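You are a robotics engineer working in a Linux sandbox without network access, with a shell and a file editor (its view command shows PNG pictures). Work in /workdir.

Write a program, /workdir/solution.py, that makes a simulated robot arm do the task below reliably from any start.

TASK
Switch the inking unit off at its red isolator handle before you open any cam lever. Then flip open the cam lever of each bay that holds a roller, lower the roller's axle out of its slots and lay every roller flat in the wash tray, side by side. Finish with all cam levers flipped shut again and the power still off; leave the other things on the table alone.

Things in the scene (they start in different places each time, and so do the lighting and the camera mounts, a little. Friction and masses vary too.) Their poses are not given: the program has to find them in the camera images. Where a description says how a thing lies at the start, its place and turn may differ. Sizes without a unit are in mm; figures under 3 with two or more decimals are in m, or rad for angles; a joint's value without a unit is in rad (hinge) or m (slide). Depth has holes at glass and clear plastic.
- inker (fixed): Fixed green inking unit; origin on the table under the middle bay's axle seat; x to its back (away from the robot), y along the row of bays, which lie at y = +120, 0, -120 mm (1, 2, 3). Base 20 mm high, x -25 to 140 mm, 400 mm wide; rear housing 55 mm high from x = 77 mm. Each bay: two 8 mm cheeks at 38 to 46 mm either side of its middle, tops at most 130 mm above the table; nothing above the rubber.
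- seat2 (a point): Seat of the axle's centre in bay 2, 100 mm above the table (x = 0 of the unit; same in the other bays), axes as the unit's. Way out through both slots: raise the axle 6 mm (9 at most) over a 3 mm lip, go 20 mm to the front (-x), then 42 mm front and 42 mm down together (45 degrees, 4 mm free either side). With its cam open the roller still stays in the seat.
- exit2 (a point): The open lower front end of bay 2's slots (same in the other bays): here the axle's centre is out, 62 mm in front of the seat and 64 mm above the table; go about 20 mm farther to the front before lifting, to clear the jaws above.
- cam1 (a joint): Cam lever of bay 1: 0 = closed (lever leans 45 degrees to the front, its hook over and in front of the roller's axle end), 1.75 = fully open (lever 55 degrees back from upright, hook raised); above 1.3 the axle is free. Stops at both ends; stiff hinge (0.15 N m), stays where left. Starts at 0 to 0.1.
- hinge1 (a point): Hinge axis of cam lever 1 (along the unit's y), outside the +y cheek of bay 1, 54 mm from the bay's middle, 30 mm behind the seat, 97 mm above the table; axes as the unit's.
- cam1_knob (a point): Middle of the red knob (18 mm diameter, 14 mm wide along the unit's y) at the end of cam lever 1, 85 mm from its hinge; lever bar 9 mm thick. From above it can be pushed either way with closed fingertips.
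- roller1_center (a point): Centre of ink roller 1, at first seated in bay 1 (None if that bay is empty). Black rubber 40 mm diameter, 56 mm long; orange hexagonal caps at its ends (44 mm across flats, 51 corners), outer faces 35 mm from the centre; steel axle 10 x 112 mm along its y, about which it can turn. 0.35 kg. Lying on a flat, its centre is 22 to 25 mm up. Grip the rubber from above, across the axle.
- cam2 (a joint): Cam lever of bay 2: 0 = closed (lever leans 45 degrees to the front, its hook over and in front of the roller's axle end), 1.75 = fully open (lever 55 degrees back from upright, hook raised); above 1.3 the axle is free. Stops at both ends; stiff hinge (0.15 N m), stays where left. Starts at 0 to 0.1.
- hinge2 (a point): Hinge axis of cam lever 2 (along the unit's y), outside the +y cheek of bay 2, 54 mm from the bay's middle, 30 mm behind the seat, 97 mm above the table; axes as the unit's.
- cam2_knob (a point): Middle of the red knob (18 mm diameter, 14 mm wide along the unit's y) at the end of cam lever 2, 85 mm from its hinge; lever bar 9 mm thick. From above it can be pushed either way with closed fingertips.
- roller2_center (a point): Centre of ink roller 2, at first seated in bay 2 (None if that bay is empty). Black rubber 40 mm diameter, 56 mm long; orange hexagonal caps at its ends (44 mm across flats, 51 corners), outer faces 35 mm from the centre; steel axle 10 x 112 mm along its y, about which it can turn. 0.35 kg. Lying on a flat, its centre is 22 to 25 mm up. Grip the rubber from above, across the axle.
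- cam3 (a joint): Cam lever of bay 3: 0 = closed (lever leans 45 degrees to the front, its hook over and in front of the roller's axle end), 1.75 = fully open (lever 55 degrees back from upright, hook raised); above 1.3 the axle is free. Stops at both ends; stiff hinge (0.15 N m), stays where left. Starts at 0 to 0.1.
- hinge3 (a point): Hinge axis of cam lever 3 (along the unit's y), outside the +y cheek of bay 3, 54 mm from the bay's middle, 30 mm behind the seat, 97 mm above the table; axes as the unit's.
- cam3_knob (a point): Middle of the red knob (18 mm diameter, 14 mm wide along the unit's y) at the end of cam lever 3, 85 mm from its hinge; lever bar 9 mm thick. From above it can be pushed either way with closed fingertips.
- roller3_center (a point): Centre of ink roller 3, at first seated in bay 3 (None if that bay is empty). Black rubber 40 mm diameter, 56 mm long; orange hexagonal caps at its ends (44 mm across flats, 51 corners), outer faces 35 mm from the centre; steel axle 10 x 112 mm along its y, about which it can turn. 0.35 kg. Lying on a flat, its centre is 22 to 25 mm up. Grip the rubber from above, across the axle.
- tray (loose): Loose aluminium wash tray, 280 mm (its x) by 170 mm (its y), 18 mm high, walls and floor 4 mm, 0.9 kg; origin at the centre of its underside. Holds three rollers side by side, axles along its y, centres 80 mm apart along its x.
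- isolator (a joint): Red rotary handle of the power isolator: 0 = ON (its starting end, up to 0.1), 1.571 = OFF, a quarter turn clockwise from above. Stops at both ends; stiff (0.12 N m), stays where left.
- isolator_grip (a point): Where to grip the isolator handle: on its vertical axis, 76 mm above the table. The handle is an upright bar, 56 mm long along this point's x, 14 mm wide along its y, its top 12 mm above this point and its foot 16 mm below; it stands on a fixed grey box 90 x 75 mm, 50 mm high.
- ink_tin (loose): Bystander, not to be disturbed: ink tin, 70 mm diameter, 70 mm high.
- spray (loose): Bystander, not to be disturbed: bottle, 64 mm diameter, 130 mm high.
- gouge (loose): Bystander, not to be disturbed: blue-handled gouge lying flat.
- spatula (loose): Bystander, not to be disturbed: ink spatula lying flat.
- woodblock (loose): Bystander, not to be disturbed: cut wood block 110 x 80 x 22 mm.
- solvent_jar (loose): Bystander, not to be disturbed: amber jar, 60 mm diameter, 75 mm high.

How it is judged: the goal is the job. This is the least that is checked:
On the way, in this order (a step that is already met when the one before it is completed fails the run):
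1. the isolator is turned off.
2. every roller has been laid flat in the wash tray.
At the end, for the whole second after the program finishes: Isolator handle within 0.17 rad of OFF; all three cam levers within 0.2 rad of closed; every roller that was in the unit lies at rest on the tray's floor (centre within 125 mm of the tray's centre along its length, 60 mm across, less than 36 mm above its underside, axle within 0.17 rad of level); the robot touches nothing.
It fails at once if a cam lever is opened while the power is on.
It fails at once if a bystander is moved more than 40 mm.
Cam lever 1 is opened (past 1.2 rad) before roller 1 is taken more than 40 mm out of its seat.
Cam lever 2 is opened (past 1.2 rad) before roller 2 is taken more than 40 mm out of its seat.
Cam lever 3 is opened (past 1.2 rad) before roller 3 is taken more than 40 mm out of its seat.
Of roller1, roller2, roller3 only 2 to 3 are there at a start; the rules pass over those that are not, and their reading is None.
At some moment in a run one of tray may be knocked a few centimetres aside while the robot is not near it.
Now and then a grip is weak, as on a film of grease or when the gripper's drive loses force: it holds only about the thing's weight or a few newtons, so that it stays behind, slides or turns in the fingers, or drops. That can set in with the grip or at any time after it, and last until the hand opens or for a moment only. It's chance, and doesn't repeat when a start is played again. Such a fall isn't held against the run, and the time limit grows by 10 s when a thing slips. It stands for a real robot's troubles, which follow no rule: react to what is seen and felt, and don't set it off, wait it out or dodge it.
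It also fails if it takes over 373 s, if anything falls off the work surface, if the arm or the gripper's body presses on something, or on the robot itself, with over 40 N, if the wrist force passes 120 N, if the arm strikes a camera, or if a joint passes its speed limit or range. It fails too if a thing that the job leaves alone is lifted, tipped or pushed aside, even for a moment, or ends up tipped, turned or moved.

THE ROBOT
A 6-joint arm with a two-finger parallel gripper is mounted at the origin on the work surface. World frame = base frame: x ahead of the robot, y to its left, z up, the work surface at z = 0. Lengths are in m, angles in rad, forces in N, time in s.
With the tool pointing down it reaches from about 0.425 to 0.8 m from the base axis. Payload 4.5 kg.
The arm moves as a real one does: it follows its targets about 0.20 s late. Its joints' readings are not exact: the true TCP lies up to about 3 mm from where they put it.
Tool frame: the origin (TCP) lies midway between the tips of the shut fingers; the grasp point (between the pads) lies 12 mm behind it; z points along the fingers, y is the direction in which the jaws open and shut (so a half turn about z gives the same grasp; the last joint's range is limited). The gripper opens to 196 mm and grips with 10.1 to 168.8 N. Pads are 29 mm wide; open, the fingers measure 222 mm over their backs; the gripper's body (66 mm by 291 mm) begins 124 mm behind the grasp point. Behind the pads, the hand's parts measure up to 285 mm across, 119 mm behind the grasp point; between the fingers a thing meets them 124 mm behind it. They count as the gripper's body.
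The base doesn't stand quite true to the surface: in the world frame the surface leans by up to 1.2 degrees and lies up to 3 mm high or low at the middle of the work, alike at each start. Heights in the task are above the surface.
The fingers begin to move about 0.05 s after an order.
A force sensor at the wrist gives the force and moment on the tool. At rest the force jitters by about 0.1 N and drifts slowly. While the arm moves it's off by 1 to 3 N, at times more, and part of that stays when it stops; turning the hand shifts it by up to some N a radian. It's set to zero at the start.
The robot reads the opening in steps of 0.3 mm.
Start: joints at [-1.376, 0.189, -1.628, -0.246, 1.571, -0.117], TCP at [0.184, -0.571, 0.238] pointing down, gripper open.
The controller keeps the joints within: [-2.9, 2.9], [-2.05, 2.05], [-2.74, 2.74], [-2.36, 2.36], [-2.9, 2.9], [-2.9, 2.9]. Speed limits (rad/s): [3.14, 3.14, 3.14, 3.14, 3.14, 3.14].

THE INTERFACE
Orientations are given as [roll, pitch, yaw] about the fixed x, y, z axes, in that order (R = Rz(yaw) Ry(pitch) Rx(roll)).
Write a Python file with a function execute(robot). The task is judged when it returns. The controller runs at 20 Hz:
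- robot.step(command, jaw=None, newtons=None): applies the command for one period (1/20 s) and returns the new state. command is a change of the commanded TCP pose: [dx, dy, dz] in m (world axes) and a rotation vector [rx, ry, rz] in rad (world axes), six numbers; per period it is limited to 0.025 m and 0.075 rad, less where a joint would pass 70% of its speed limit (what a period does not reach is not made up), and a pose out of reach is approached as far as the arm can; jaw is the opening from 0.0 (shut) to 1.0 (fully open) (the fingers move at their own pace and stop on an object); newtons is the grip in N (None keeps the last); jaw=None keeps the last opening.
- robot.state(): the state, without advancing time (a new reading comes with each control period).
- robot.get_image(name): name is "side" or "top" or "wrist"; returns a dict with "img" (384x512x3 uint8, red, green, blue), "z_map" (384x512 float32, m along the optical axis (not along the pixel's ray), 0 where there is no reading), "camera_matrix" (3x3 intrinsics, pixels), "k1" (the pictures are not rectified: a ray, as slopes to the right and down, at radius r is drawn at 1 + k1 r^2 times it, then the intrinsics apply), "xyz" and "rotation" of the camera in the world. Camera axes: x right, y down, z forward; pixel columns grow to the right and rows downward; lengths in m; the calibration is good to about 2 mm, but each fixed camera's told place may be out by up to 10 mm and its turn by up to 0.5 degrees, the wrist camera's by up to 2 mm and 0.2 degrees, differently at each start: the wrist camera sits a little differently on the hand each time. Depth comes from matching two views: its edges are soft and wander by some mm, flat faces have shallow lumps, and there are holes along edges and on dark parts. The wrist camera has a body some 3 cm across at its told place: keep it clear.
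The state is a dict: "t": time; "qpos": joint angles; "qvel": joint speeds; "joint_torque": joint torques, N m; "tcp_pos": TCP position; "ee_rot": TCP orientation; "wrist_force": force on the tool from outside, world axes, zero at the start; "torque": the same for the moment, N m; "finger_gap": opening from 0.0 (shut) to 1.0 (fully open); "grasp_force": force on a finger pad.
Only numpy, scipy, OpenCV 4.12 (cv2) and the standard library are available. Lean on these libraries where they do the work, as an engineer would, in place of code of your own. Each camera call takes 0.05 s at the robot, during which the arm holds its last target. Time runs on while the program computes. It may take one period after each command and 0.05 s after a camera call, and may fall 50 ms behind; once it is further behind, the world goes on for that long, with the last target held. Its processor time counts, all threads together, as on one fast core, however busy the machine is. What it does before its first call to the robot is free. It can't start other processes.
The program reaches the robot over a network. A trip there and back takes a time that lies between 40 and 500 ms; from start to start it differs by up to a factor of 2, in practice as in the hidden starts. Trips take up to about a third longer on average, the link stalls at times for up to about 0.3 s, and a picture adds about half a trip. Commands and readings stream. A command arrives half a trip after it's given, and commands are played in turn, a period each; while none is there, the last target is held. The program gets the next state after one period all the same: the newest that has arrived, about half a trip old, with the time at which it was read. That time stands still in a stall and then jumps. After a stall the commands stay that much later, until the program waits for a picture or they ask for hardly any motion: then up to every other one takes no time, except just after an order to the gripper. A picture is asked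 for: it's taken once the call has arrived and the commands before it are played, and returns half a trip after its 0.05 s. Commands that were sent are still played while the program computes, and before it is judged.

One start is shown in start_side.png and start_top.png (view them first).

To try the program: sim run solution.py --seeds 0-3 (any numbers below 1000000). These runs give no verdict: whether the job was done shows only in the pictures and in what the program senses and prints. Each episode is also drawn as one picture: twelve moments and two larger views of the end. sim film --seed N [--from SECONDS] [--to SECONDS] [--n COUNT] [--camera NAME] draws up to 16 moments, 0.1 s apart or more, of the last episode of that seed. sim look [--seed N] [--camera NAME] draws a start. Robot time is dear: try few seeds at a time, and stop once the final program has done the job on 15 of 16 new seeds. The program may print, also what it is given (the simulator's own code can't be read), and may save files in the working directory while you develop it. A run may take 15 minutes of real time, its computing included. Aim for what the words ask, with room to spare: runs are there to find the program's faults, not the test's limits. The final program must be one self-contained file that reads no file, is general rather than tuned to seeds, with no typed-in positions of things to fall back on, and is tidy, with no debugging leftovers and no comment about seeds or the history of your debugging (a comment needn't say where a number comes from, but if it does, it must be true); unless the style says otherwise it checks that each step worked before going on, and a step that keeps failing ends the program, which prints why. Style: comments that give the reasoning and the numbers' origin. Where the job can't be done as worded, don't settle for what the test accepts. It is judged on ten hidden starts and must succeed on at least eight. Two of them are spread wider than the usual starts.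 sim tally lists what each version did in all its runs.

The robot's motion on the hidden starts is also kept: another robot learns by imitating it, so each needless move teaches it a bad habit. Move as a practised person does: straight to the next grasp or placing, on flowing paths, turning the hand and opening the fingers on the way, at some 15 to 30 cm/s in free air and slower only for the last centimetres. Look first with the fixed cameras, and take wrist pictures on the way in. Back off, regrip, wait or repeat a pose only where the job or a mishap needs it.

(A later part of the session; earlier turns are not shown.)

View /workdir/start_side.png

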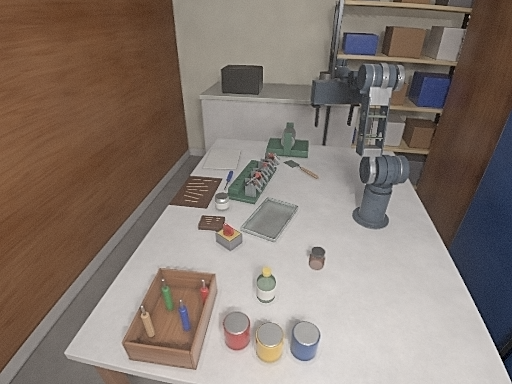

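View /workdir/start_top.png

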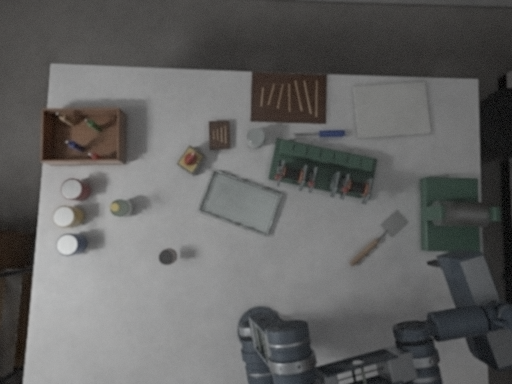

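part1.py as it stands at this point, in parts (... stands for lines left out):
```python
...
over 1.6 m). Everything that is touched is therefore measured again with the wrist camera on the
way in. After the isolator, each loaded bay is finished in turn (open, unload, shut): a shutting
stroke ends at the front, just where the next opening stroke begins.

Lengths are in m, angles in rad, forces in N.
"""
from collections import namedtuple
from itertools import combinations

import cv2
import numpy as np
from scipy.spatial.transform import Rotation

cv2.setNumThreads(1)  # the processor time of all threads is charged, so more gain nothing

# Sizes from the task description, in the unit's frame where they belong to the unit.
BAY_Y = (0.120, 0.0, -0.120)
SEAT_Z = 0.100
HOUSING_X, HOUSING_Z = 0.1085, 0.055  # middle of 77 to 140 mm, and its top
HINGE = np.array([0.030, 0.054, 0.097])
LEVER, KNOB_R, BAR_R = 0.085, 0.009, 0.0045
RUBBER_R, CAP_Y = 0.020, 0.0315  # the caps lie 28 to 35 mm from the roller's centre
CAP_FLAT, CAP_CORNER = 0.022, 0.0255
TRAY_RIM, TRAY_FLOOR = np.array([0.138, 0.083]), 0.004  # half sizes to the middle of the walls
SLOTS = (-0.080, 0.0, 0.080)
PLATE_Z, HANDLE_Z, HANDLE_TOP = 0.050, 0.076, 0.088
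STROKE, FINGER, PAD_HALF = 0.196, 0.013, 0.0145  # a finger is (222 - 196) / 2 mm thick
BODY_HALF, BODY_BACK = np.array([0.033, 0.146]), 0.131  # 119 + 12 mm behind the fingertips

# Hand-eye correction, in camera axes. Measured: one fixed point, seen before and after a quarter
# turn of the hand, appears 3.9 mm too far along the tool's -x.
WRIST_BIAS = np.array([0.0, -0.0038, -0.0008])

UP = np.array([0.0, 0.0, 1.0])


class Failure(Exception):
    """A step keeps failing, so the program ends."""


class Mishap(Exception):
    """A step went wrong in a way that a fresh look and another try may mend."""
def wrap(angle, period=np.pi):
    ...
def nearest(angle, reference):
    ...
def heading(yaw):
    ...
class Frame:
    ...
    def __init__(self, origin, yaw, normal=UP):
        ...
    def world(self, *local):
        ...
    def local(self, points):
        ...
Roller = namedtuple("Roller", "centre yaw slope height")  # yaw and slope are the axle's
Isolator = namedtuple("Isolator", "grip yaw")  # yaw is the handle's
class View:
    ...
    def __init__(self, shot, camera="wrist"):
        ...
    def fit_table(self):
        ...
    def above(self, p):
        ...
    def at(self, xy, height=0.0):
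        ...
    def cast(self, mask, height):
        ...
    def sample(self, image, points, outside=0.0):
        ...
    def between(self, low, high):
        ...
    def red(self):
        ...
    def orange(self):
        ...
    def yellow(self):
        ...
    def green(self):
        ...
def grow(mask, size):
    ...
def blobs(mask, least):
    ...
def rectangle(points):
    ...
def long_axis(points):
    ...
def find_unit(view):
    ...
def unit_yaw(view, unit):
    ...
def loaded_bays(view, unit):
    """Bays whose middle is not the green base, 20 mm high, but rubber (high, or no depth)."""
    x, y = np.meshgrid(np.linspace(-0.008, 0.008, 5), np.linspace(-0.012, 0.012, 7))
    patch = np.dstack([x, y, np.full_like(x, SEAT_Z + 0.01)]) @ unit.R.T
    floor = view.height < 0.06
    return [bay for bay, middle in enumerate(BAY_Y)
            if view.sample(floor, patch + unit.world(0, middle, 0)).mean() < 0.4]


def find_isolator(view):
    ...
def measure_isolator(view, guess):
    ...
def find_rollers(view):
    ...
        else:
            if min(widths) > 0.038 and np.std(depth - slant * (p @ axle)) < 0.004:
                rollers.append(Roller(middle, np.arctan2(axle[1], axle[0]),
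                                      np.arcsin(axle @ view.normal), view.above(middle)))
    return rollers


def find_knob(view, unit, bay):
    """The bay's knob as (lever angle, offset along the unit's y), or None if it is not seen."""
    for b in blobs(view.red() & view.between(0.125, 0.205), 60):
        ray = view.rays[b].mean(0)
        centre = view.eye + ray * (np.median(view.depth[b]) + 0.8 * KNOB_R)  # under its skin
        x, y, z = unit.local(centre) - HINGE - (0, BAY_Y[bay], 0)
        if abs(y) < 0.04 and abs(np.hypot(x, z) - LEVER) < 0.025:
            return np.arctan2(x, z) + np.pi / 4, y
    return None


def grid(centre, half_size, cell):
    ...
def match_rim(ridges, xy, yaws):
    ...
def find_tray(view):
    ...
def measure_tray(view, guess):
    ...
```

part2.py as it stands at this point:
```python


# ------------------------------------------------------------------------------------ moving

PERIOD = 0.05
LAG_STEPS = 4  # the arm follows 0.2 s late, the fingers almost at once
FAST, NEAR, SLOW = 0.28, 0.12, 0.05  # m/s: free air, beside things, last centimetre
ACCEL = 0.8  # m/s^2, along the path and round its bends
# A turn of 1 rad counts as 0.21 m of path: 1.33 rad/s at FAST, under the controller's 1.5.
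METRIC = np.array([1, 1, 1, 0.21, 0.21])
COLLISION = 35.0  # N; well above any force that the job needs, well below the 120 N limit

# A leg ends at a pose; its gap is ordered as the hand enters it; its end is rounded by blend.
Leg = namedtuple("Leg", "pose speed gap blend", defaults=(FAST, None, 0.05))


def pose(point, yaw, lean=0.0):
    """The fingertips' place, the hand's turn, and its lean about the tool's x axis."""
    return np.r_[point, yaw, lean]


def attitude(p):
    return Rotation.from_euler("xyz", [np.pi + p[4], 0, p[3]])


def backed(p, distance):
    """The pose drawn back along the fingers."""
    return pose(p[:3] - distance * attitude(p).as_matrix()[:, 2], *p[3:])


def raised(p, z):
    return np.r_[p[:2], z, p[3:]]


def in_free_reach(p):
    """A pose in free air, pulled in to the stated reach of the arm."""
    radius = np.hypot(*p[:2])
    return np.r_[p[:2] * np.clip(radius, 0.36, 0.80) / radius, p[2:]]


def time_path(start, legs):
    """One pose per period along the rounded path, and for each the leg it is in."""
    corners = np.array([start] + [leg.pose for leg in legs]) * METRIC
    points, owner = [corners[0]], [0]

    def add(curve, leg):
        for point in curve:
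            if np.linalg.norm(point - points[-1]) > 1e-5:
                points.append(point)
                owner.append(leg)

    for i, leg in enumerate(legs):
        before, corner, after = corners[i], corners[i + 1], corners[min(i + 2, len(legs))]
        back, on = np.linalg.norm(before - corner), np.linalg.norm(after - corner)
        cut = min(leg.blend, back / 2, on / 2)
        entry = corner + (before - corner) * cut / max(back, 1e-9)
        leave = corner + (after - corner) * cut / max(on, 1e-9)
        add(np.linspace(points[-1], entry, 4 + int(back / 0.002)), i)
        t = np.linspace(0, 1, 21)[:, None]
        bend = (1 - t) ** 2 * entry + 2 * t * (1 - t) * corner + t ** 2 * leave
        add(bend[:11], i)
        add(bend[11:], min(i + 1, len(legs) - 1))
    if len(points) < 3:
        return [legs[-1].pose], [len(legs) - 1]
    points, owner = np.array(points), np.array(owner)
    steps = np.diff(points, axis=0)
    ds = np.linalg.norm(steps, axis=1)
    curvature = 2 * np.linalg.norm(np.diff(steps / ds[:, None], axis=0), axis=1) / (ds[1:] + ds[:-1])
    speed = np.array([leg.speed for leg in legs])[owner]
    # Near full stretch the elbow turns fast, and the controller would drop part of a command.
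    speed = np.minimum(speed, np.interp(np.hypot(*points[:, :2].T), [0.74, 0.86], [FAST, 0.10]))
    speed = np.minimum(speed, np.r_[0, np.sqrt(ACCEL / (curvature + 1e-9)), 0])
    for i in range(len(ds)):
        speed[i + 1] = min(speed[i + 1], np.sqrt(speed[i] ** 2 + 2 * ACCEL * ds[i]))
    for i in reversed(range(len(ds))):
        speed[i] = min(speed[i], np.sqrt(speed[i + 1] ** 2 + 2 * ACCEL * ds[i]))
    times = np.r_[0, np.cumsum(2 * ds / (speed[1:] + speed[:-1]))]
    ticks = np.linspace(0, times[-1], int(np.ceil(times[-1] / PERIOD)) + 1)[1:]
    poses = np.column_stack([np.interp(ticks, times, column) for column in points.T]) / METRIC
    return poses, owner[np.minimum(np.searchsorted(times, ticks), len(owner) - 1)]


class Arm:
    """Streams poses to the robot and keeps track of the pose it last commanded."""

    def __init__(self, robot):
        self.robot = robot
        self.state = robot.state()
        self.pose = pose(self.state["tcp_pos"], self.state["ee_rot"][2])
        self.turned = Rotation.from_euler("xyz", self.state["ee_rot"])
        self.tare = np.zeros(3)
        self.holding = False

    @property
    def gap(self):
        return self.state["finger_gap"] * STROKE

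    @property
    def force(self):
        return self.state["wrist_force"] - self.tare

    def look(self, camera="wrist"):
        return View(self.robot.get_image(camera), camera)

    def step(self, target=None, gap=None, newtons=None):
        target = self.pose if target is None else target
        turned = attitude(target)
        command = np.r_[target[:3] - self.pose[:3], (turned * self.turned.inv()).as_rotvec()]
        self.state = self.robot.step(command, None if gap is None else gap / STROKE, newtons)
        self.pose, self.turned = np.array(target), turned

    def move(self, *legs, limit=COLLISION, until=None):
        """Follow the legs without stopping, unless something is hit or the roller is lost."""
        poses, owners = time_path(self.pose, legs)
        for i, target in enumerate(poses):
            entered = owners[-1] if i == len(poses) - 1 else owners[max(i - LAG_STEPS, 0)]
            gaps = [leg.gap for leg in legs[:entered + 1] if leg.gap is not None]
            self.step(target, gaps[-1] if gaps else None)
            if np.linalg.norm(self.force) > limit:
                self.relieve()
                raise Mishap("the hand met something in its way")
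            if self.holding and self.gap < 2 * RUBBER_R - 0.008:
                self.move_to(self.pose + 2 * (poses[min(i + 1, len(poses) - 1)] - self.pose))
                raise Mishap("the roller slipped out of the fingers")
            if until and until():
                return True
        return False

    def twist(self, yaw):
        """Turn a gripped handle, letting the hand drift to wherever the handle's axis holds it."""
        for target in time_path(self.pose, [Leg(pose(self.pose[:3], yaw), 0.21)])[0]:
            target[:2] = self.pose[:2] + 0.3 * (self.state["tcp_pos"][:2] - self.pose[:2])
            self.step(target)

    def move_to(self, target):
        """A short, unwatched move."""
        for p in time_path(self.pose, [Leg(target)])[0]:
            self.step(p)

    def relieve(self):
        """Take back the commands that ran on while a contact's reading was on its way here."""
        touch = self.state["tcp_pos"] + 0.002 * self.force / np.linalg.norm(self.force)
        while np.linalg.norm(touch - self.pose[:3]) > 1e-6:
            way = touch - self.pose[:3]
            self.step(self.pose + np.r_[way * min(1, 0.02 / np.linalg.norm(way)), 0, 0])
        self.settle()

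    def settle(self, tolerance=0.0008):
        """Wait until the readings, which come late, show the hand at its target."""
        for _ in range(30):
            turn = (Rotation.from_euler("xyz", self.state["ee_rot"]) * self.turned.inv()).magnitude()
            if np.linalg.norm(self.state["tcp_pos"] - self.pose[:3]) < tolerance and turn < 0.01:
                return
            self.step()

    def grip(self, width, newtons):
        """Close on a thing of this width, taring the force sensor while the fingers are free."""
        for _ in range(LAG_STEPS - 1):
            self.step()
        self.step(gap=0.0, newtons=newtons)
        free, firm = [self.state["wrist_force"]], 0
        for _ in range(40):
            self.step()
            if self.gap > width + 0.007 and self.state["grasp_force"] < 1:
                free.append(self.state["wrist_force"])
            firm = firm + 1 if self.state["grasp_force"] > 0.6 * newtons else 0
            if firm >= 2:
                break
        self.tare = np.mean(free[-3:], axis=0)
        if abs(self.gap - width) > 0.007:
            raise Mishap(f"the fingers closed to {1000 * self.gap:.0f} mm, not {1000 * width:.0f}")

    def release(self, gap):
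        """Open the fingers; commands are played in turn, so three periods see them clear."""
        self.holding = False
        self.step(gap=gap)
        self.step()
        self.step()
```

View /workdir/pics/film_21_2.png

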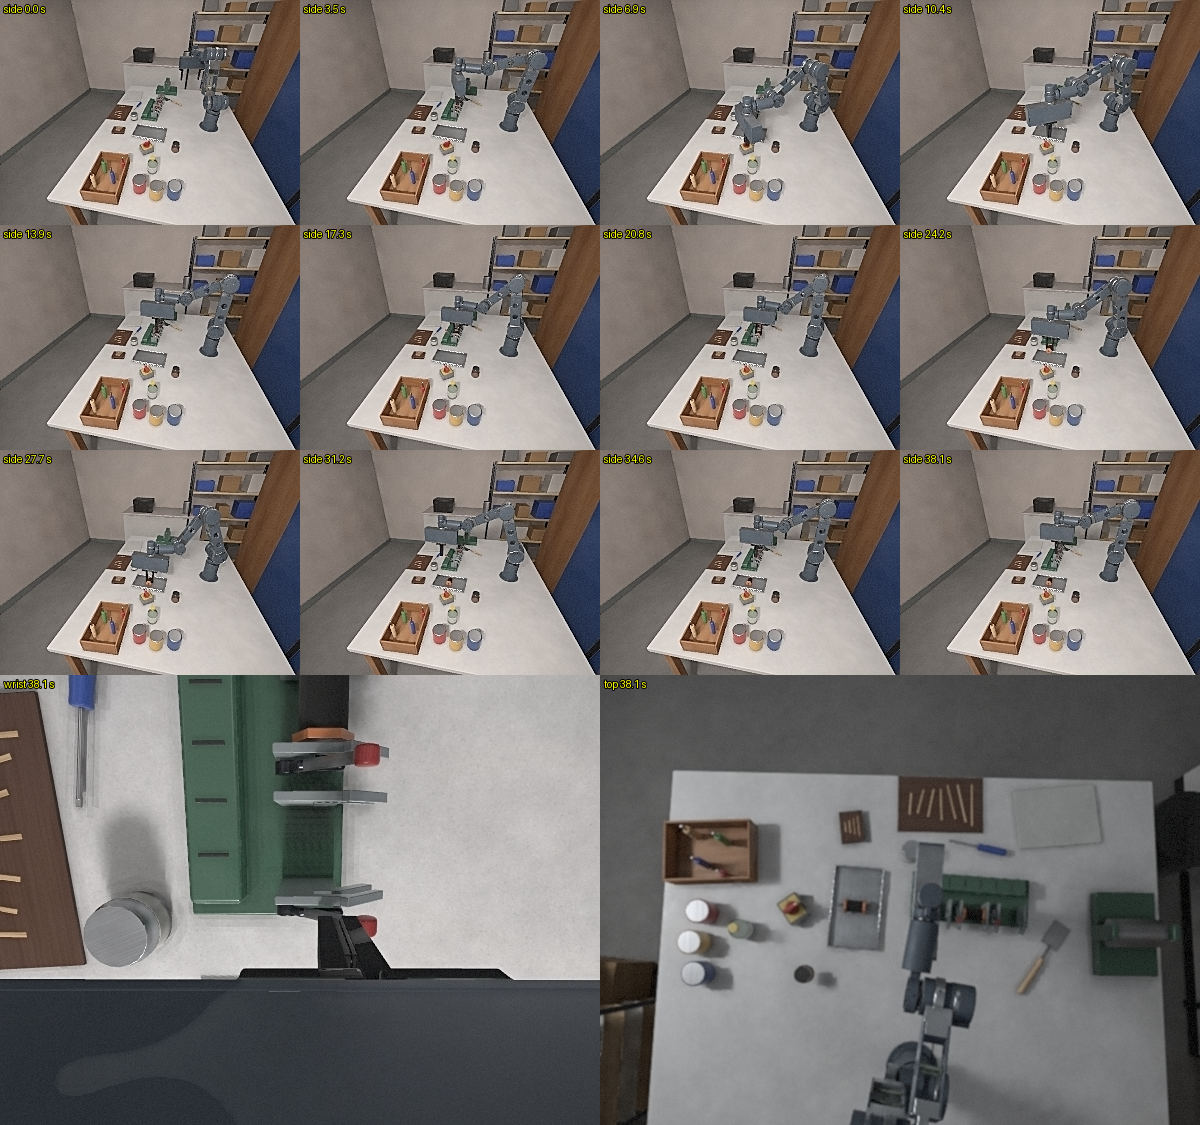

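```bash
cd /workdir; python - <<'E'
s=open('part1.py').read()
s=s.replace('''WRIST_BIAS = np.array([0.0, -0.0038, -0.0008])
''','''WRIST_BIAS = np.array([0.0, -0.0038, -0.0008])
# The wrist camera in the tool frame, from the poses that the robot reports for the two.
MOUNT_AT = np.array([0.0739, -0.0236, -0.2444])
MOUNT_TURN = Rotation.from_euler("xyz", [-0.2139, 0, np.pi / 2]).as_matrix()
''')
s=s.replace('''    floor = view.height < 0.06
''','''    floor = (view.height < 0.06) | (view.green() & (view.val > 45))
''')
s=s.replace('''def find_knob(''','''def held_depth(view):
    """How far behind the fingertips the centre of the held roller lies, or None if unseen."""
    camera = view.R.T @ (view.points[view.valid & (view.depth < 0.27)] - view.eye).T
    p = (MOUNT_TURN @ (camera + WRIST_BIAS[:, None])).T + MOUNT_AT
    crest = p[(abs(p[:, 0]) < 0.012) & (abs(p[:, 1]) < 0.006) & (p[:, 2] > -0.06), 2]
    return -np.median(crest) - RUBBER_R if len(crest) > 50 else None


def tall_things(view, unit):
    """Points of whatever stands over 50 mm high, other than the unit and the robot itself."""
    p = view.points[view.between(0.05, 0.22) & ~grow(view.height > 0.22, 11)]
    x, y, _ = unit.local(p).T
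    own = (abs(y) < 0.215) & (x > -0.09) & (x < 0.155)
    return p[~own & (np.hypot(p[:, 0], p[:, 1]) > 0.2)]


def new_dark_things(view, first):
    """Places where the top camera sees something low and dark that was not there at first."""
    darker = view.val < 0.6 * first.val
    low = view.between(0.018, 0.075) & ~grow(view.height > 0.14, 7) & (first.height < 0.03)
    return [view.points[b].mean(0) for b in blobs(darker & low, 30)]


def find_knob(''')
open('part1.py','w').write(s)

s=open('part2.py').read()
s=s[:s.index('class Arm:')]+'''class Arm:
    """Streams poses to the robot and keeps track of the pose it last commanded."""

    def __init__(self, robot):
        self.robot = robot
        self.state = robot.state()
        self.pose = pose(self.state["tcp_pos"], self.state["ee_rot"][2])
        self.turned = Rotation.from_euler("xyz", self.state["ee_rot"])
        self.tare = np.zeros(3)
        self.holding = False

    @property
    def tcp(self):
        return np.asarray(self.state["tcp_pos"])

    @property
    def gap(self):
        return self.state["finger_gap"] * STROKE

    @property
    def force(self):
        return self.state["wrist_force"] - self.tare

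    def look(self, camera="wrist"):
        return View(self.robot.get_image(camera), camera)

    def step(self, target=None, gap=None, newtons=None):
        target = self.pose if target is None else target
        turned = attitude(target)
        command = np.r_[target[:3] - self.pose[:3], (turned * self.turned.inv()).as_rotvec()]
        self.state = self.robot.step(command, None if gap is None else gap / STROKE, newtons)
        self.pose, self.turned = np.array(target), turned

    def dwell(self, steps):
        for _ in range(steps):
            self.step()

    def move(self, *legs, until=None):
        """Follow the legs in one flowing motion; True if `until` cut it short."""
        poses, owners = time_path(self.pose, legs)
        for i, target in enumerate(poses):
            entered = owners[-1] if i == len(poses) - 1 else owners[max(i - LAG_STEPS, 0)]
            gaps = [leg.gap for leg in legs[:entered + 1] if leg.gap is not None]
            self.step(target, gaps[-1] if gaps else None)
            if until and until():
                return True
            self.watch()
        return False

    def watch(self):
        if np.linalg.norm(self.force) > COLLISION:
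            self.give_way()
            self.settle()
            raise Mishap("the hand met something in its way")
        if self.holding and self.gap < 2 * RUBBER_R - 0.008:
            self.holding = False
            raise Mishap("the roller slipped out of the fingers")

    def give_way(self):
        """Make the place where a contact holds the hand its target, which takes the load off."""
        held = self.tcp
        steps = 1 + int(np.linalg.norm(held - self.pose[:3]) / 0.02)
        for point in np.linspace(self.pose[:3], held, steps + 1)[1:]:
            self.step(pose(point, *self.pose[3:]))

    def settle(self, tolerance=0.001, until=None):
        """Wait until the readings, which come late, show the hand at its target."""
        for _ in range(30):  # the lag, the longest trip and a stall take under 1.5 s together
            if until and until():
                return True
            if np.linalg.norm(self.tcp - self.pose[:3]) < tolerance:
                break
            self.step()
        return False

    def twist(self, yaw):
        """Turn a gripped handle, letting the hand drift to wherever the handle's axis holds it."""
        for target in time_path(self.pose, [Leg(pose(self.pose[:3], yaw), 0.24)])[0]:
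            target[:2] = self.pose[:2] + 0.3 * (self.tcp[:2] - self.pose[:2])
            self.step(target)
            self.watch()
        self.dwell(LAG_STEPS)

    def grip(self, width, newtons):
        """Close on a thing of this width, taring the force sensor while the fingers are free."""
        self.dwell(LAG_STEPS)
        self.step(gap=0.0, newtons=newtons)
        free, firm = [self.state["wrist_force"]], 0
        for _ in range(40):
            self.step()
            if self.gap > width + 0.003 and self.state["grasp_force"] < 0.5:
                free.append(self.state["wrist_force"])
            firm = firm + 1 if self.state["grasp_force"] > 0.5 else 0
            if firm >= 3:
                break
        self.tare = np.median(free[-4:], axis=0)
        self.give_way()  # the closing fingers have centred the hand on the thing
        if abs(self.gap - width) > 0.008:
            raise Mishap(f"the fingers closed to {1000 * self.gap:.0f} mm, not {1000 * width:.0f}")

    def release(self, gap):
        """Open the fingers; with the arm's own lag, two periods see them clear before it moves."""
        self.holding = False
        self.step(gap=gap)
        self.step()
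'''
s=s.replace('''def time_path(''','''def hand_yaw(direction, point, preferred, spare=0.15):
    """The yaw along this direction nearest to the preferred one that the last joint allows.

    That joint reads the base's turn minus the yaw, and the base trails the fingertips' bearing
    because the hand sits 70 mm to the side of the arm (both seen in the joint readings).
    """
    base = np.arctan2(point[1], point[0]) - 0.07 / np.hypot(*point[:2])
    options = nearest(direction, preferred) + np.pi * np.arange(-2, 3)
    return min(options[abs(base - options) < 2.9 - spare], key=lambda yaw: abs(yaw - preferred))


def reachable(p):
    """Whether the elbow can make the pose. The link lengths were fitted to the joint readings."""
    fingers = attitude(p).as_matrix()[:, 2]
    wrist = p[:3] - 0.3176 * fingers
    radius = np.hypot(*wrist[:2])
    pitch = np.arctan2(fingers[:2] @ wrist[:2] / radius, -fingers[2])
    span = np.hypot(np.sqrt(radius ** 2 - 0.07 ** 2) - 0.2245 * np.cos(pitch),
                    wrist[2] - 0.2245 * np.sin(pitch) - 0.2644)
    return 0.155 < span < 0.67  # folded to its limit it spans 0.150, straight 0.684


def clearance(p, gap, points):
    """Least distance from the points to the hand's body and open fingers, negative if inside."""
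    x, y, z = ((points - p[:3]) @ attitude(p).as_matrix()).T
    body = np.max([abs(x) - BODY_HALF[0], abs(y) - BODY_HALF[1], z + BODY_BACK], axis=0)
    fingers = np.max([abs(x) - PAD_HALF, abs(abs(y) - (gap + FINGER) / 2) - FINGER / 2, z], axis=0)
    return min(body.min(), fingers.min())


def time_path(''')
open('part2.py','w').write(s)
E
cat > part3.py <<'E'


# ------------------------------------------------------------------------------------ the job

CRUISE = 0.195  # fingertip height that clears a lever's knob (166 mm) with room to spare
CARRY = 0.105  # low, so that a dropped roller falls little, yet over the 75 mm jar and the tin
GRASP = 0.012  # the grasp point lies this far behind the fingertips
ROLLER_GRIP, HANDLE_GRIP = 35.0, 15.0  # ten times the roller's weight; thrice the handle's need
OPEN_GAP, TRAY_GAP, HANDLE_GAP = 0.060, 0.054, 0.040
LIFTED = 1.8  # N; half the roller's weight, and above the sensor's error in slow moves
# Strokes end just short of the open stop (1.75) and lightly on the shut one (0).
OPEN, SHUT = 1.70, -0.02
# The axle's way out, in the unit's x and z: over the lip, down the ramp, clear of the jaws.
WAY_OUT = np.array([(0.0, 0.106), (-0.020, 0.106), (-0.062, 0.064), (-0.088, 0.064)])
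LANE_X, LANE_END = -0.102, 0.25  # rollers pass in front of the jaws and turn beyond the unit


class Job:
    def __init__(self, robot):
        self.arm = Arm(robot)
        for tries_left in (2, 1, 0):
            try:
                self.top = self.arm.look("top")
                self.unit, self.tray = find_unit(self.top), find_tray(self.top)
                self.isolator = find_isolator(self.top)
                self.bays = loaded_bays(self.top, self.unit)
                if len(self.bays) < 2:
                    raise Mishap("fewer than two rollers are seen in the unit")
                break
            except Mishap as why:
                if not tries_left:
                    raise Failure(why) from None
        self.tall = tall_things(self.top, self.unit)
        self.top_error = np.zeros(3)  # what to add to a place seen by the top camera
        self.angles = [0.0, 0.0, 0.0]  # of the levers, as last seen
        self.laid = []  # places of the rollers in the tray, along its length
        self.depth = GRASP  # of the held roller's centre behind the fingertips

    def run(self):
        self.switch_off()
        self.survey_unit()
        for done, bay in enumerate(self.bays):
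            self.flip(bay, OPEN)
            self.unload(bay, done + 1)
            self.flip(bay, SHUT)
        self.arm.move(Leg(backed(self.arm.pose, 0.04), NEAR))

    # ---- getting about

    def over(self, p, height):
        """The pose at this height over the table, which leans."""
        return raised(p, (self.top.at(p[:2], height) + self.top_error)[2])

    def legs_to(self, goal, gap=None):
        """Up out of the things, if the hand is among them, and across to above the goal."""
        here, legs = self.arm.pose, []
        above, up = in_free_reach(self.over(goal, CRUISE)), self.over(here, CRUISE)
        if up[2] - here[2] > 0.02:
            up = pose(backed(here, up[2] - here[2])[:3], here[3])
            legs.append(Leg(in_free_reach(up), blend=0.025))
        middle = (here + above) / 2
        radius = np.hypot(*middle[:2])
        if radius < min(0.42, np.hypot(*here[:2]), np.hypot(*above[:2])) - 0.02:
            middle[:2] *= 0.46 / radius  # bow out round the robot's base
            legs.append(Leg(raised(middle, max(middle[2], above[2])), gap=gap, blend=0.3))
        return legs + [Leg(above, gap=gap, blend=0.04)]

    def view_pose(self, point, yaw):
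        """Over a point, set back by 40 mm so that the fingers hide none of it."""
        return in_free_reach(self.over(pose(point - 0.04 * heading(yaw), yaw), CRUISE))

    def look_at(self, point):
        yaw = self.arm.pose[3]
        self.arm.move(*self.legs_to(self.view_pose(point, hand_yaw(yaw, point, yaw))))
        return self.arm.look()

    def obstacles(self):
        """Points for the hand to avoid: the tall things, and the unit's cheeks and levers."""
        points = []
        for middle, angle in zip(BAY_Y, self.angles):
            lever = np.array([np.sin(angle - np.pi / 4), 0, np.cos(angle - np.pi / 4)])
            points += [HINGE + (dx, middle + dy, KNOB_R) + reach * lever
                       for reach in (0.045, 0.065, LEVER)
                       for dx in (-KNOB_R, KNOB_R) for dy in (-0.007, 0.007)]
            points += [(x, middle + y, 0.130) for x in (-0.03, 0, 0.03) for y in (-0.046, 0.046)]
        return np.vstack([self.unit.origin + np.array(points) @ self.unit.R.T,
                          self.tall + self.top_error])

    # ---- the isolator

    def switch_off(self):
        arm, handle = self.arm, self.isolator
        # Of the two ways to hold the handle, take the one that ends nearer the yaw for the unit.
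        yaw = hand_yaw(handle.yaw - np.pi / 2, handle.grip, self.unit.yaw - np.pi / 2, 0.45)
        yaw += np.pi / 2
        hover = pose(handle.grip + 0.07 * UP - 0.03 * heading(yaw), yaw)
        way = hover[:3] - arm.pose[:3]
        arm.move(*self.legs_to(hover - np.r_[0.08 * way / np.linalg.norm(way), 0, 0], HANDLE_GAP),
                 Leg(hover))
        for attempt in range(6):
            try:
                handle, on_yaw = measure_isolator(arm.look(), handle.grip)
                self.top_error = handle.grip - self.isolator.grip
                to_go = np.pi / 2 - nearest(on_yaw - handle.yaw, np.pi / 4)
                if abs(to_go) < 0.07:
                    self.tray.origin += self.top_error
                    return
                if attempt == 5:
                    break
                yaw = nearest(handle.yaw, arm.pose[3])
                grasp = pose(handle.grip - 0.010 * UP, yaw)  # tips 6 mm over the handle's foot
                arm.move(Leg(backed(grasp, 0.035), gap=HANDLE_GAP), Leg(grasp, NEAR))
                arm.grip(0.014, HANDLE_GRIP)
                arm.twist(yaw - to_go - 0.03)  # just on to the stop: the light grip gives way there
            except Mishap as why:
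                print(f"isolator: {why}")
            arm.release(HANDLE_GAP)
            yaw = arm.pose[3]
            hover = pose(handle.grip + 0.07 * UP - 0.03 * heading(yaw), yaw)
            arm.move(Leg(raised(arm.pose, hover[2] - 0.035)), Leg(hover))
        raise Failure("the isolator will not turn off, so no lever was opened")

    # ---- the levers

    def survey_unit(self):
        """Measure the unit from above the place where the first stroke begins."""
        bay = self.bays[0]
        self.unit.origin[2] += self.top_error[2]
        self.arm.move(*self.legs_to(self.finger_at(bay, 0.0, -1), 0.0))
        for _ in range(3):
            view = self.arm.look()
            self.unit = Frame(self.unit.origin, unit_yaw(view, self.unit), view.normal)
            if self.anchor(view, bay, 0.04):
                return
            self.arm.move(Leg(self.view_pose(self.unit.world(0, BAY_Y[bay], 0), self.arm.pose[3])))
        raise Failure(f"no roller is seen in bay {bay + 1}")

    def anchor(self, view, bay, doubt):
        """Pin the unit's place to the roller seated in this bay; False if none is seen."""
        for roller in find_rollers(view):
            offset = self.unit.local(roller.centre)[:2] - (0, BAY_Y[bay])
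            if np.linalg.norm(offset) < doubt and abs(roller.height - SEAT_Z) < 0.008:
                self.unit.origin = view.at(roller.centre) - BAY_Y[bay] * self.unit.R[:, 1]
                return True
        return False

    def finger_at(self, bay, angle, side, spare=0.0):
        """The shut fingers touching the lever at this angle, from the front (-1) or back (+1).

        The pads grip well, and a knob that sticks to them while it leans their way jams the lever.
        So the tips start far below the knob and rise faster than it does: friction then helps it
        up. Past upright they stay 7 mm below its middle and bear on the bar.
        """
        tilt = angle - np.pi / 4
        away = -side * tilt
        below = 0.007 + 0.036 * min(away, 0) ** 2 + spare
        beside = max(KNOB_R, (BAR_R + below * np.sin(away)) / np.cos(away)) + FINGER + spare
        tip = HINGE + (LEVER * np.sin(tilt) + side * beside, BAY_Y[bay], LEVER * np.cos(tilt) - below)
        return pose(self.unit.world(*tip), self.unit.yaw - np.pi / 2)

    def flip(self, bay, goal):
        """Push the bay's lever open or shut along its arc, and see that it got there."""
        arm, side = self.arm, -1 if goal == OPEN else 1
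        start = 0.0 if goal == OPEN else 1.75
        for attempt in range(4):
            ready = self.finger_at(bay, start, side, 0.007)
            angles = np.linspace(start, goal - side * 0.02 * attempt, 11)
            try:
                arm.move(*self.legs_to(ready, 0.0), Leg(ready, 0.18, blend=0.003),
                         *[Leg(self.finger_at(bay, angle, side), speed)
                           for angle, speed in zip(angles, [0.08] * 2 + [0.13] * 8 + [0.07])])
                arm.dwell(LAG_STEPS - 1)
                if self.lever_is_at(arm.look(), bay, goal):
                    return
            except Mishap as why:
                print(f"lever {bay + 1}: {why}")
            arm.move(Leg(arm.pose + np.r_[side * 0.005 * self.unit.R[:, 0], 0, 0], NEAR))
            if self.lever_is_at(self.look_at(self.unit.world(0, BAY_Y[bay] + 0.02, 0)), bay, goal):
                return
            start = self.angles[bay]
        raise Failure(f"lever {bay + 1} will not {'open' if goal == OPEN else 'shut'}")

    def lever_is_at(self, view, bay, goal):
        if goal == OPEN:
            self.anchor(view, bay, 0.012)  # the same picture serves for the grasp that follows
        angle = find_knob(view, self.unit, bay)
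        if angle is None:
            return False
        self.angles[bay] = np.clip(angle, 0, 1.75)
        return angle > 1.45 if goal == OPEN else angle < 0.12  # needed: over 1.3, under 0.2

    # ---- the rollers

    def unload(self, bay, count):
        """Bring the bay's roller to the tray, until `count` rollers are seen lying well there."""
        arm, stray = self.arm, None
        for _ in range(7):
            try:
                if not arm.holding:
                    self.pick_up(stray, bay) if stray else self.draw_out(bay, 0.0)
                self.lay(*([self.lane(self.unit.local(arm.pose[:3])[1])] * 0))
                view = arm.look()
            except Mishap as why:
                print(f"roller {bay + 1}: {why}")
                if arm.holding:
                    arm.move(Leg(backed(arm.pose, 0.03), NEAR))
                    continue
                place = arm.tcp
                arm.release(TRAY_GAP)
                view = self.look_at(place)
            stray = self.find_stray(view, bay, count)
            if stray is None:
                return
        raise Failure(f"roller {bay + 1} could not be laid in the tray")
E
echo
```

```bash
cd /workdir; python - <<'E'
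s=open('part3.py').read()
s=s[:s.index('    def unload(')]+'''    def unload(self, bay, count):
        """Bring the bay's roller to the tray, until `count` rollers are seen lying well there."""
        arm, stray = self.arm, None
        for _ in range(7):
            try:
                if arm.holding:
                    arm.move(*self.carry_legs(backed(arm.pose, 0.03)))
                elif stray is None:
                    self.draw_out(bay, 0.0)
                else:
                    self.fetch(stray, bay)
                view = self.lay()
            except Mishap as why:
                print(f"roller {bay + 1}: {why}")
                if arm.holding:
                    continue
                place = arm.tcp
                arm.release(TRAY_GAP)
                view = self.look_at(place)
            stray = self.find_stray(view, bay, count)
            if stray is None:
                return
        raise Failure(f"roller {bay + 1} could not be laid in the tray")

    def draw_out(self, bay, x):
        """Take the roller from x along its slots (0 is the seat) to above the tray."""
        arm, unit, middle = self.arm, self.unit, BAY_Y[bay]

        def holding_at(x, z):
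            return pose(unit.world(x, middle, z - GRASP), unit.yaw - np.pi / 2)

        def in_slots():
            along, across, _ = unit.local(arm.pose[:3])
            return along > -0.045 and abs(across - middle) < 0.01

        def slipping():
            return in_slots() and arm.state["grasp_force"] < 0.4 * ROLLER_GRIP

        for attempt in range(4):
            # Let go, the axle lies this far under the way out: in the seat, on the lip, on the ramp.
            play = 0.006 if x > -0.004 else 0.003 if x > -0.020 else 0.0055
            grasp = holding_at(x, np.interp(-x, -WAY_OUT[:, 0], WAY_OUT[:, 1]) - play)
            if attempt:
                arm.release(0.048)  # a fresh grip; the fingers stay close enough to fence it in
                arm.move(Leg(grasp, SLOW))
            elif unit.local(arm.pose[:3])[2] < 0.17:  # at the open knob: open once beside it
                arm.move(Leg(pose(unit.world(0.05, middle + 0.02, 0.168), grasp[3]), blend=0.02),
                         Leg(backed(grasp, 0.07), gap=OPEN_GAP, blend=0.02), *self.down_to(grasp))
            else:
                arm.move(*self.legs_to(grasp, OPEN_GAP), *self.down_to(grasp))
            arm.grip(2 * RUBBER_R, ROLLER_GRIP)
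            shift = arm.pose - grasp  # the slots lie where the roller was felt, not where seen
            arm.move(Leg(backed(arm.pose, play), SLOW))
            arm.settle(0.0025)
            if -arm.force[2] < LIFTED or slipping():
                print(f"roller {bay + 1}: the grip does not lift it")
                continue
            arm.holding, self.depth = True, GRASP
            way = [Leg(holding_at(*point) + shift, speed, blend=blend) for point, speed, blend
                   in zip(WAY_OUT[1:], (0.04, 0.07, NEAR), (0.002, 0.003, 0.006))
                   if point[0] < x - 0.002]
            try:
                if not arm.move(*way, *self.carry_legs(way[-1].pose)[1:], until=slipping):
                    return
                print(f"roller {bay + 1}: the grip weakened in the slots")
            except Mishap as why:
                if not in_slots():
                    raise
                print(f"roller {bay + 1}: {why}")
            x = min(unit.local(arm.pose[:3] - shift[:3])[0], 0.0)
        arm.holding = False
        raise Mishap("it does not come out of its slots")

    @staticmethod
    def down_to(goal):
        return [Leg(backed(goal, 0.02), 0.16), Leg(goal, 0.08)]

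    def carry_legs(self, start):
        """Via `start` to above the tray, keeping low and going round the unit, not over it."""
        goal = self.place_pose(start[3])
        (x, y, _), (goal_x, goal_y, _) = self.unit.local(np.array([start[:3], goal[:3]]))
        route = [start[:3]]
        if x < 0 and abs(y) < LANE_END:
            route = [self.unit.world(min(x, LANE_X), y, 0)]
            if goal_x > LANE_X - 0.03 and abs(goal_y) > LANE_END + 0.02:
                route.append(self.unit.world(LANE_X, np.sign(goal_y) * LANE_END, 0))
        route = [pose(point, start[3]) for point in route] + [pose(goal[:3], goal[3])]
        track = cKDTree(np.vstack([np.linspace(a[:2], b[:2], 40) for a, b in zip(route, route[1:])]))
        height = CARRY
        for points, room in ((self.unit_points(), 0.055), (self.tall + self.top_error, 0.085)):
            beneath = points[track.query(points[:, :2])[0] < room]
            height = np.max(self.top.above(beneath - self.top_error) + 0.035, initial=height)
        route = [self.over(p, max(height, self.top.above(start[:3] - self.top_error))) for p in route]
        return [Leg(start, NEAR, blend=0.01), Leg(route[0], blend=0.03), *map(Leg, route[1:])]

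    def place_pose(self, yaw):
        """The pose that lays the held roller in the best free place of the tray."""
        tray = self.tray
        # 92 mm leaves a finger room at the end wall, and 64 mm between centres beside a roller.
        places = np.linspace(-0.092, 0.092, 93)
        room = np.min([abs(places - x) for x in self.laid + [np.inf]], axis=0)
        free = places[room >= min(0.064, room.max())]
        if room.max() < 2 * CAP_CORNER:
            raise Failure("there is no room left in the tray")
        obstacles, options = self.obstacles(), []
        for slot in SLOTS:
            x = free[np.argmin(abs(free - slot))]
            centre = tray.world(x, 0, TRAY_FLOOR + CAP_FLAT)
            turn = hand_yaw(tray.yaw + np.pi / 2, centre, yaw)
            # A lean lifts the end of the wide hand off a lever nearby; more than 0.2 rad would put
            # a fingertip on the tray's floor.
            for lean in (0.0, -0.1, 0.1, -0.2, 0.2):
                p = backed(pose(centre, turn, lean), -self.depth)
                lack = max(0.010 - clearance(p, TRAY_GAP, obstacles), 0)
                # In order of weight: no contact, a true slot, the middle first (so that two
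                # rollers lie side by side), an upright hand, the shorter way.
                options.append((20 * lack + (not reachable(p)) + 4 * abs(x - slot) + abs(slot)
                                + 0.1 * abs(lean) + 0.02 * np.linalg.norm(centre - self.unit.origin), p))
                if not lack and reachable(p):
                    break
        return min(options, key=lambda option: option[0])[1]

    def see_tray(self, view):
        """Update the tray's place, as it may have been knocked, and the rollers in it."""
        tray = measure_tray(view, self.tray)
        if tray is None:
            return False
        self.tray = Frame(tray.origin, nearest(tray.yaw, self.tray.yaw), tray.normal)
        seen = [self.tray.local(r.centre)[0] for r in find_rollers(view) if self.lies_flat(r)]
        self.laid = seen + [x for x in self.laid if all(abs(x - s) > 0.044 for s in seen)]
        return True

    def lay(self):
        """From above the tray, set the roller down by feel; returns a picture of the result."""
        arm = self.arm
        view = arm.look()
        depth = held_depth(view)
        if depth is not None and 0 < depth < self.depth - 0.003:
            self.depth = depth  # it has slid down in the fingers
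        if not self.see_tray(view) and not self.see_tray(self.look_at(self.tray.origin)):
            self.look_at(self.unit.world(LANE_X, 0, 0))  # out of the top camera's way
            tray = find_tray(arm.look("top"))
            self.tray = Frame(tray.origin + self.top_error, nearest(tray.yaw, self.tray.yaw))
            raise Mishap("the tray is no longer where it was")
        goal = self.place_pose(arm.pose[3])
        hanging = arm.force[2]

        def landed():
            return arm.tcp[2] < goal[2] + 0.025 and arm.force[2] > hanging + 4.0

        if not (arm.move(Leg(backed(goal, 0.055), blend=0.025), Leg(backed(goal, 0.008), NEAR),
                         Leg(goal, 0.03), until=landed) or arm.settle(0.0015, landed)):
            arm.move(Leg(backed(goal, -0.005), 0.008), until=landed)
        arm.give_way()
        arm.release(TRAY_GAP)
        arm.move(Leg(backed(arm.pose, 0.06), blend=0.02), Leg(self.view_pose(goal[:3], goal[3])))
        return arm.look()

    # ---- checking the tray, and rollers that got away

    def lies_flat(self, roller):
        x, y, z = self.tray.local(roller.centre)
        return abs(x) < 0.115 and abs(y) < 0.045 and z < 0.033 and abs(roller.slope) < 0.1

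    def lies_well(self, roller, view):
        """Flat in the tray, and squarely in a slot unless the fingers cannot get round it."""
        x = self.tray.local(roller.centre)[0]
        square = (abs(wrap(roller.yaw - self.tray.yaw - np.pi / 2)) < 0.25
                  and min(abs(x - slot) for slot in SLOTS) < 0.026)
        return self.lies_flat(roller) and (square or self.grasp_for(roller, view) is None)

    def find_stray(self, view, bay, count):
        """None once `count` rollers are seen lying well in the tray, else one that does not."""
        places = [self.tray.origin, self.unit.world(-0.08, BAY_Y[bay], 0)]
        visited = []
        for _ in range(8):
            rollers = find_rollers(view)
            good = [r for r in rollers if self.lies_well(r, view)]
            tray_seen = len(good) >= count or self.see_tray(view)
            good = [r for r in rollers if self.lies_well(r, view)]
            if len(good) >= count:
                self.laid = [self.tray.local(r.centre)[0] for r in good]
                return None
            for roller in rollers:
                seated = any(np.linalg.norm(roller.centre - self.unit.world(0, y, SEAT_Z)) < 0.02
                             for y in BAY_Y[bay + 1:])
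                by_tray = np.linalg.norm(roller.centre - self.tray.origin) < 0.17
                if not (seated or any(roller is r for r in good) or (by_tray and not tray_seen)):
                    return roller
            hints = [p + self.top_error for p in new_dark_things(self.arm.look("top"), self.top)]
            hints = [p for p in hints if (abs(self.tray.local(p)[:2]) > TRAY_RIM).any()]
            fresh = [p for p in hints + places
                     if all(np.linalg.norm((p - q)[:2]) > 0.04 for q in visited)]
            if not fresh:
                break
            visited.append(fresh[0])
            view = self.look_at(fresh[0])
        raise Failure(f"roller {bay + 1} is not to be seen anywhere")

    def grasp_for(self, roller, view):
        """The clearest grasp of a loose roller as (pose, depth), or None if there is no room."""
        frame = Frame(roller.centre, hand_yaw(roller.yaw, roller.centre, self.arm.pose[3]))
        seen = view.points[view.between(0.011, 0.17) & ~grow(view.height > 0.175, 9)][::3]
        p = abs(frame.local(seen))
        own = (p[:, 0] < 0.06) & (p[:, 1] < 0.028) & (p[:, 2] < 0.04)
        points = np.vstack([seen[~own & (p.max(1) < 0.2)], self.obstacles()])
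        options = []
        for lean, along, depth in product(np.arange(-3, 4) / 10, (0, -0.008, 0.008), (GRASP, 0.007)):
            grasp = backed(pose(frame.world(along, 0, 0), frame.yaw, lean), -depth)
            lowest = depth * np.cos(lean) + (TRAY_GAP / 2 + FINGER) * abs(np.sin(lean))
            if lowest < CAP_FLAT - 0.002 and reachable(grasp):
                room = min(clearance(grasp, TRAY_GAP, points), 0.006)
                if room > -0.003:  # depth's soft edges make things look that much too wide
                    options.append((room - 0.01 * abs(lean) - 0.2 * abs(along) + 0.3 * depth,
                                    grasp, depth))
        return max(options, key=lambda option: option[0])[1:] if options else None

    def fetch(self, roller, bay):
        """Take a roller from wherever it has come to lie to above the tray."""
        arm, unit = self.arm, self.unit
        x, y, z = unit.local(roller.centre)
        if x > -0.055 and abs(y - BAY_Y[bay]) < 0.012 and z > 0.06:
            return self.draw_out(bay, min(x, 0.0))
        yaw = hand_yaw(roller.yaw, roller.centre, arm.pose[3])
        arm.move(*self.legs_to(self.view_pose(roller.centre, yaw), TRAY_GAP))
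        view = arm.look()
        near = [r for r in find_rollers(view) if np.linalg.norm(r.centre - roller.centre) < 0.03]
        if not near:
            raise Mishap("it has moved since it was seen")
        roller = near[0]
        found = self.grasp_for(roller, view)
        if found is None:
            raise Failure(f"roller {bay + 1} lies where the hand cannot get at it")
        grasp, self.depth = found
        arm.move(Leg(backed(grasp, 0.15), blend=0.02), *self.down_to(grasp))
        arm.grip(2 * RUBBER_R, ROLLER_GRIP)
        arm.holding = True
        if self.lies_flat(roller):
            self.laid = [x for x in self.laid if abs(x - self.tray.local(roller.centre)[0]) > 0.03]
        if x > LANE_X and x < 0 and abs(y) < LANE_END:  # under the jaws: out to the front first
            low = backed(arm.pose, 0.012)
            out = low + np.r_[(LANE_X - x) * unit.R[:, 0], 0, 0]
            arm.move(Leg(low, SLOW, blend=0.004), *self.carry_legs(out))
        else:
            arm.move(*self.carry_legs(backed(arm.pose, 0.05)))


def execute(robot):
    try:
        Job(robot).run()
    except (Failure, Mishap) as why:
        print(f"Stopped: {why}.")
    else:
        print("Done: power off, rollers in the tray, levers shut.")
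'''
a=s.index('    def obstacles(');b=s.index('    # ---- the isolator')
s=s[:a]+'''    def unit_points(self):
        """The high points of the unit: its levers as they now stand, and its cheeks."""
        points = []
        for middle, angle in zip(BAY_Y, self.angles):
            lever = np.array([np.sin(angle - np.pi / 4), 0, np.cos(angle - np.pi / 4)])
            points += [HINGE + (dx, middle + dy, KNOB_R) + reach * lever for reach, dx, dy
                       in product((0.045, 0.065, LEVER), (-KNOB_R, KNOB_R), (-0.007, 0.007))]
            points += [(x, middle + y, 0.130) for x in (-0.03, 0, 0.03) for y in (-0.046, 0.046)]
        return self.unit.origin + np.array(points) @ self.unit.R.T

    def obstacles(self):
        return np.vstack([self.unit_points(), self.tall + self.top_error])

'''+s[b:]
s=s.replace('''                yaw = nearest(handle.yaw, arm.pose[3])
''','''                yaw = hand_yaw(handle.yaw - to_go, handle.grip, arm.pose[3] - to_go) + to_go
''').replace("gap=HANDLE_GAP), Leg(grasp, NEAR))","gap=HANDLE_GAP), *self.down_to(grasp))")
open('part3.py','w').write(s)
s=open('part1.py').read()
s=s.replace("import combinations","import combinations, product").replace("from scipy.spatial.transform","from scipy.spatial import cKDTree\nfrom scipy.spatial.transform")
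s=s.replace("""The bay's knob as (lever angle, offset along the unit's y), or None if it is not seen.""","The angle of the bay's lever, from its knob, or None if that is not seen.").replace("np.pi / 4, y\n","np.pi / 4\n")
open('part1.py','w').write(s)
s=open('part2.py').read()
s=s.replace('''            self.step(target, gaps[-1] if gaps else None)''','''            self.step(within_reach(target), gaps[-1] if gaps else None)''')
s=s.replace('''def clearance(''','''def within_reach(p):
    """The pose, moved radially if need be: what the controller cannot reach it never makes up."""
    radius = np.hypot(*p[:2])
    outwards = np.r_[p[:2] / radius * (1 if radius < 0.6 else -1), 0, 0, 0]
    for shift in np.arange(0, 0.1, 0.001):
        if reachable(p + shift * outwards):
            return p + shift * outwards
    raise Failure("the way leads out of the arm's reach")


def clearance(''')
open('part2.py','w').write(s)
s=open('harness.py').read()
s+='''
def _wrap(cls,name,show=False):
    f=getattr(cls,name)
    def g(*a,**k):
        mark(name);r=f(*a,**k)
        if show:show(a,r)
        return r
    setattr(cls,name,g)
for _n in 'switch_off survey_unit flip draw_out fetch find_stray'.split():_wrap(Job,_n)
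for _n in 'twist release'.split():_wrap(Arm,_n)
_wrap(Arm,'grip');_wrap(Job,'lay')
_INFO=[]
def _note(s):_INFO.append(s)
_wrap(Job,'lever_is_at',lambda a,r:_note('L%d=%.2f'%(a[2]+1,a[0].angles[a[2]])))
_wrap(Job,'find_stray',lambda a,r:_note('laid%s'%np.round(np.array(a[0].laid)*1000).tolist()))
_wrap(Job,'place_pose',lambda a,r:r[4] and _note('lean%.1f clr%.0f'%(r[4],1000*clearance(r,TRAY_GAP,a[0].obstacles()))))
_hd=held_depth
def held_depth(v):
    r=_hd(v);_note('d%.1f'%(1000*(r or 0)));return r
_ex2=execute
def execute(robot):
    _ex2(robot);print(' '.join(_INFO))
    F=np.array([np.linalg.norm(s['wrist_force']) for _,_,s in _LOG]);o={}
    for (i,m),(j,_) in zip(_MARK,_MARK[1:]+[(len(F),0)]):
        if j>i:o[m]=max(o.get(m,0),round(float(F[i:j].max())))
    print(o)
'''
open('harness.py','w').write(s)
E
cat > build.sh <<'E'
cat part1.py part2.py part3.py > solution.py; cat solution.py harness.py $1 > dev.py
E
sh build.sh; python - <<'E' && sim run dev.py --seeds 0-3
from solution import *
import pickle
L,I,M=pickle.load(open('data/run_39364.pkl','rb'))
print([held_depth(View(i[2])) for i in I[1:]]);print(MOUNT_TURN)
print([(r,z,reachable(pose([r,0,z],0))) for r in(.33,.37,.86,.88) for z in (.012,.2)])
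print([reachable(pose([.31,0,.012],-np.pi/2,l)) for l in (-.3,0,.3)],attitude(pose([0,0,0],-np.pi/2,.3)).as_matrix()[:,2])
E
```

```text
[None, None, None, None, np.float64(0.008636824863731952), None, None, None, None]
[[ 1.11022302e-16 -9.77210485e-01 -2.12272625e-01]
 [ 1.00000000e+00  1.11022302e-16  4.16333634e-17]
 [ 0.00000000e+00 -2.12272625e-01  9.77210485e-01]]
[(0.33, 0.012, np.False_), (0.33, 0.2, np.True_), (0.37, 0.012, np.False_), (0.37, 0.2, np.True_), (0.86, 0.012, np.True_), (0.86, 0.2, np.False_), (0.88, 0.012, np.True_), (0.88, 0.2, np.False_)]
[np.True_, np.False_, np.False_] [ 2.95520207e-01  5.55111512e-17 -9.55336489e-01]
seed 0: ran (55.65 s, 0.05 s of it while the program computed)
  peaks (forces smoothed over 0.04 s; joint_speed as a share of its limit): {'wrist_N': 15.17, 'joint_speed': 0.36}
  printed:
    roller 3: the grip does not lift it
    Done: power off, rollers in the tray, levers shut.
    key 40082
    L2=1.60 d10.5 laid[-1.0] L2=0.07 L3=1.62 d10.4 laid[0.0, -81.0] L3=0.07
    {'switch_off': 5, 'grip': 8, 'twist': 16, 'release': 15, 'survey_unit': 4, 'flip': 6, 'draw_out': 4, 'place_pose': 7, 'lever_is_at': 3}
seed 1: ran (81.83 s, 0.07 s of it while the program computed)
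  peaks (forces smoothed over 0.04 s; joint_speed as a share of its limit): {'wrist_N': 35.93, 'joint_speed': 0.36}
  printed:
    roller 1: the hand met something in its way
    roller 1: the hand met something in its way
    roller 1: the hand met something in its way
    roller 1: the hand met something in its way
    roller 1: the hand met something in its way
    Done: power off, rollers in the tray, levers shut.
    key 37859
    L1=1.62 laid[] laid[] laid[] laid[] laid[] d10.7 laid[19.0] L1=0.06 L2=1.63 d10.6 lean-0.1 clr105 laid[21.0, -78.0] L2=0.06 L3=1.63 d10.3 laid[22.0, 89.0, -80.0] L3=0.06
    {'switch_off': 5, 'grip': 42, 'twist': 10, 'release': 36, 'survey_unit': 3, 'flip': 5, 'draw_out': 3, 'place_pose': 12, 'lever_is_at': 4}
seed 2: ran (49.26 s, 0.07 s of it while the program computed)
  peaks (forces smoothed over 0.04 s; joint_speed as a share of its limit): {'wrist_N': 20.56, 'joint_speed': 0.36}
  printed:
    Done: power off, rollers in the tray, levers shut.
    key 39364
    L1=1.60 d8.7 laid[-1.0] L1=0.08 L2=1.61 d9.2 laid[-81.0, -2.0] L2=0.08
    {'switch_off': 4, 'grip': 21, 'twist': 9, 'release': 14, 'survey_unit': 3, 'flip': 5, 'draw_out': 3, 'place_pose': 7, 'lever_is_at': 4}
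seed 3: ran (68.32 s, 0.05 s of it while the program computed)
  peaks (forces smoothed over 0.04 s; joint_speed as a share of its limit): {'wrist_N': 19.66, 'joint_speed': 0.36}
  printed:
    Done: power off, rollers in the tray, levers shut.
    key 40620
    L1=1.62 d10.8 laid[1.0] L1=0.04 L2=1.62 d10.7 laid[-79.0, -0.0] L2=0.03 L3=1.62 d10.7 laid[82.0, 2.0, -79.0] L3=0.03
    {'switch_off': 4, 'grip': 20, 'twist': 20, 'release': 10, 'survey_unit': 3, 'flip': 5, 'draw_out': 4, 'place_pose': 7, 'lever_is_at': 3}
seed 0 drawn, picture: /workdir/pics/film_25_0.png
seed 1 drawn, picture: /workdir/pics/film_25_1.png
seed 2 drawn, picture: /workdir/pics/film_25_2.png
seed 3 drawn, picture: /workdir/pics/film_25_3.png
4 run
```

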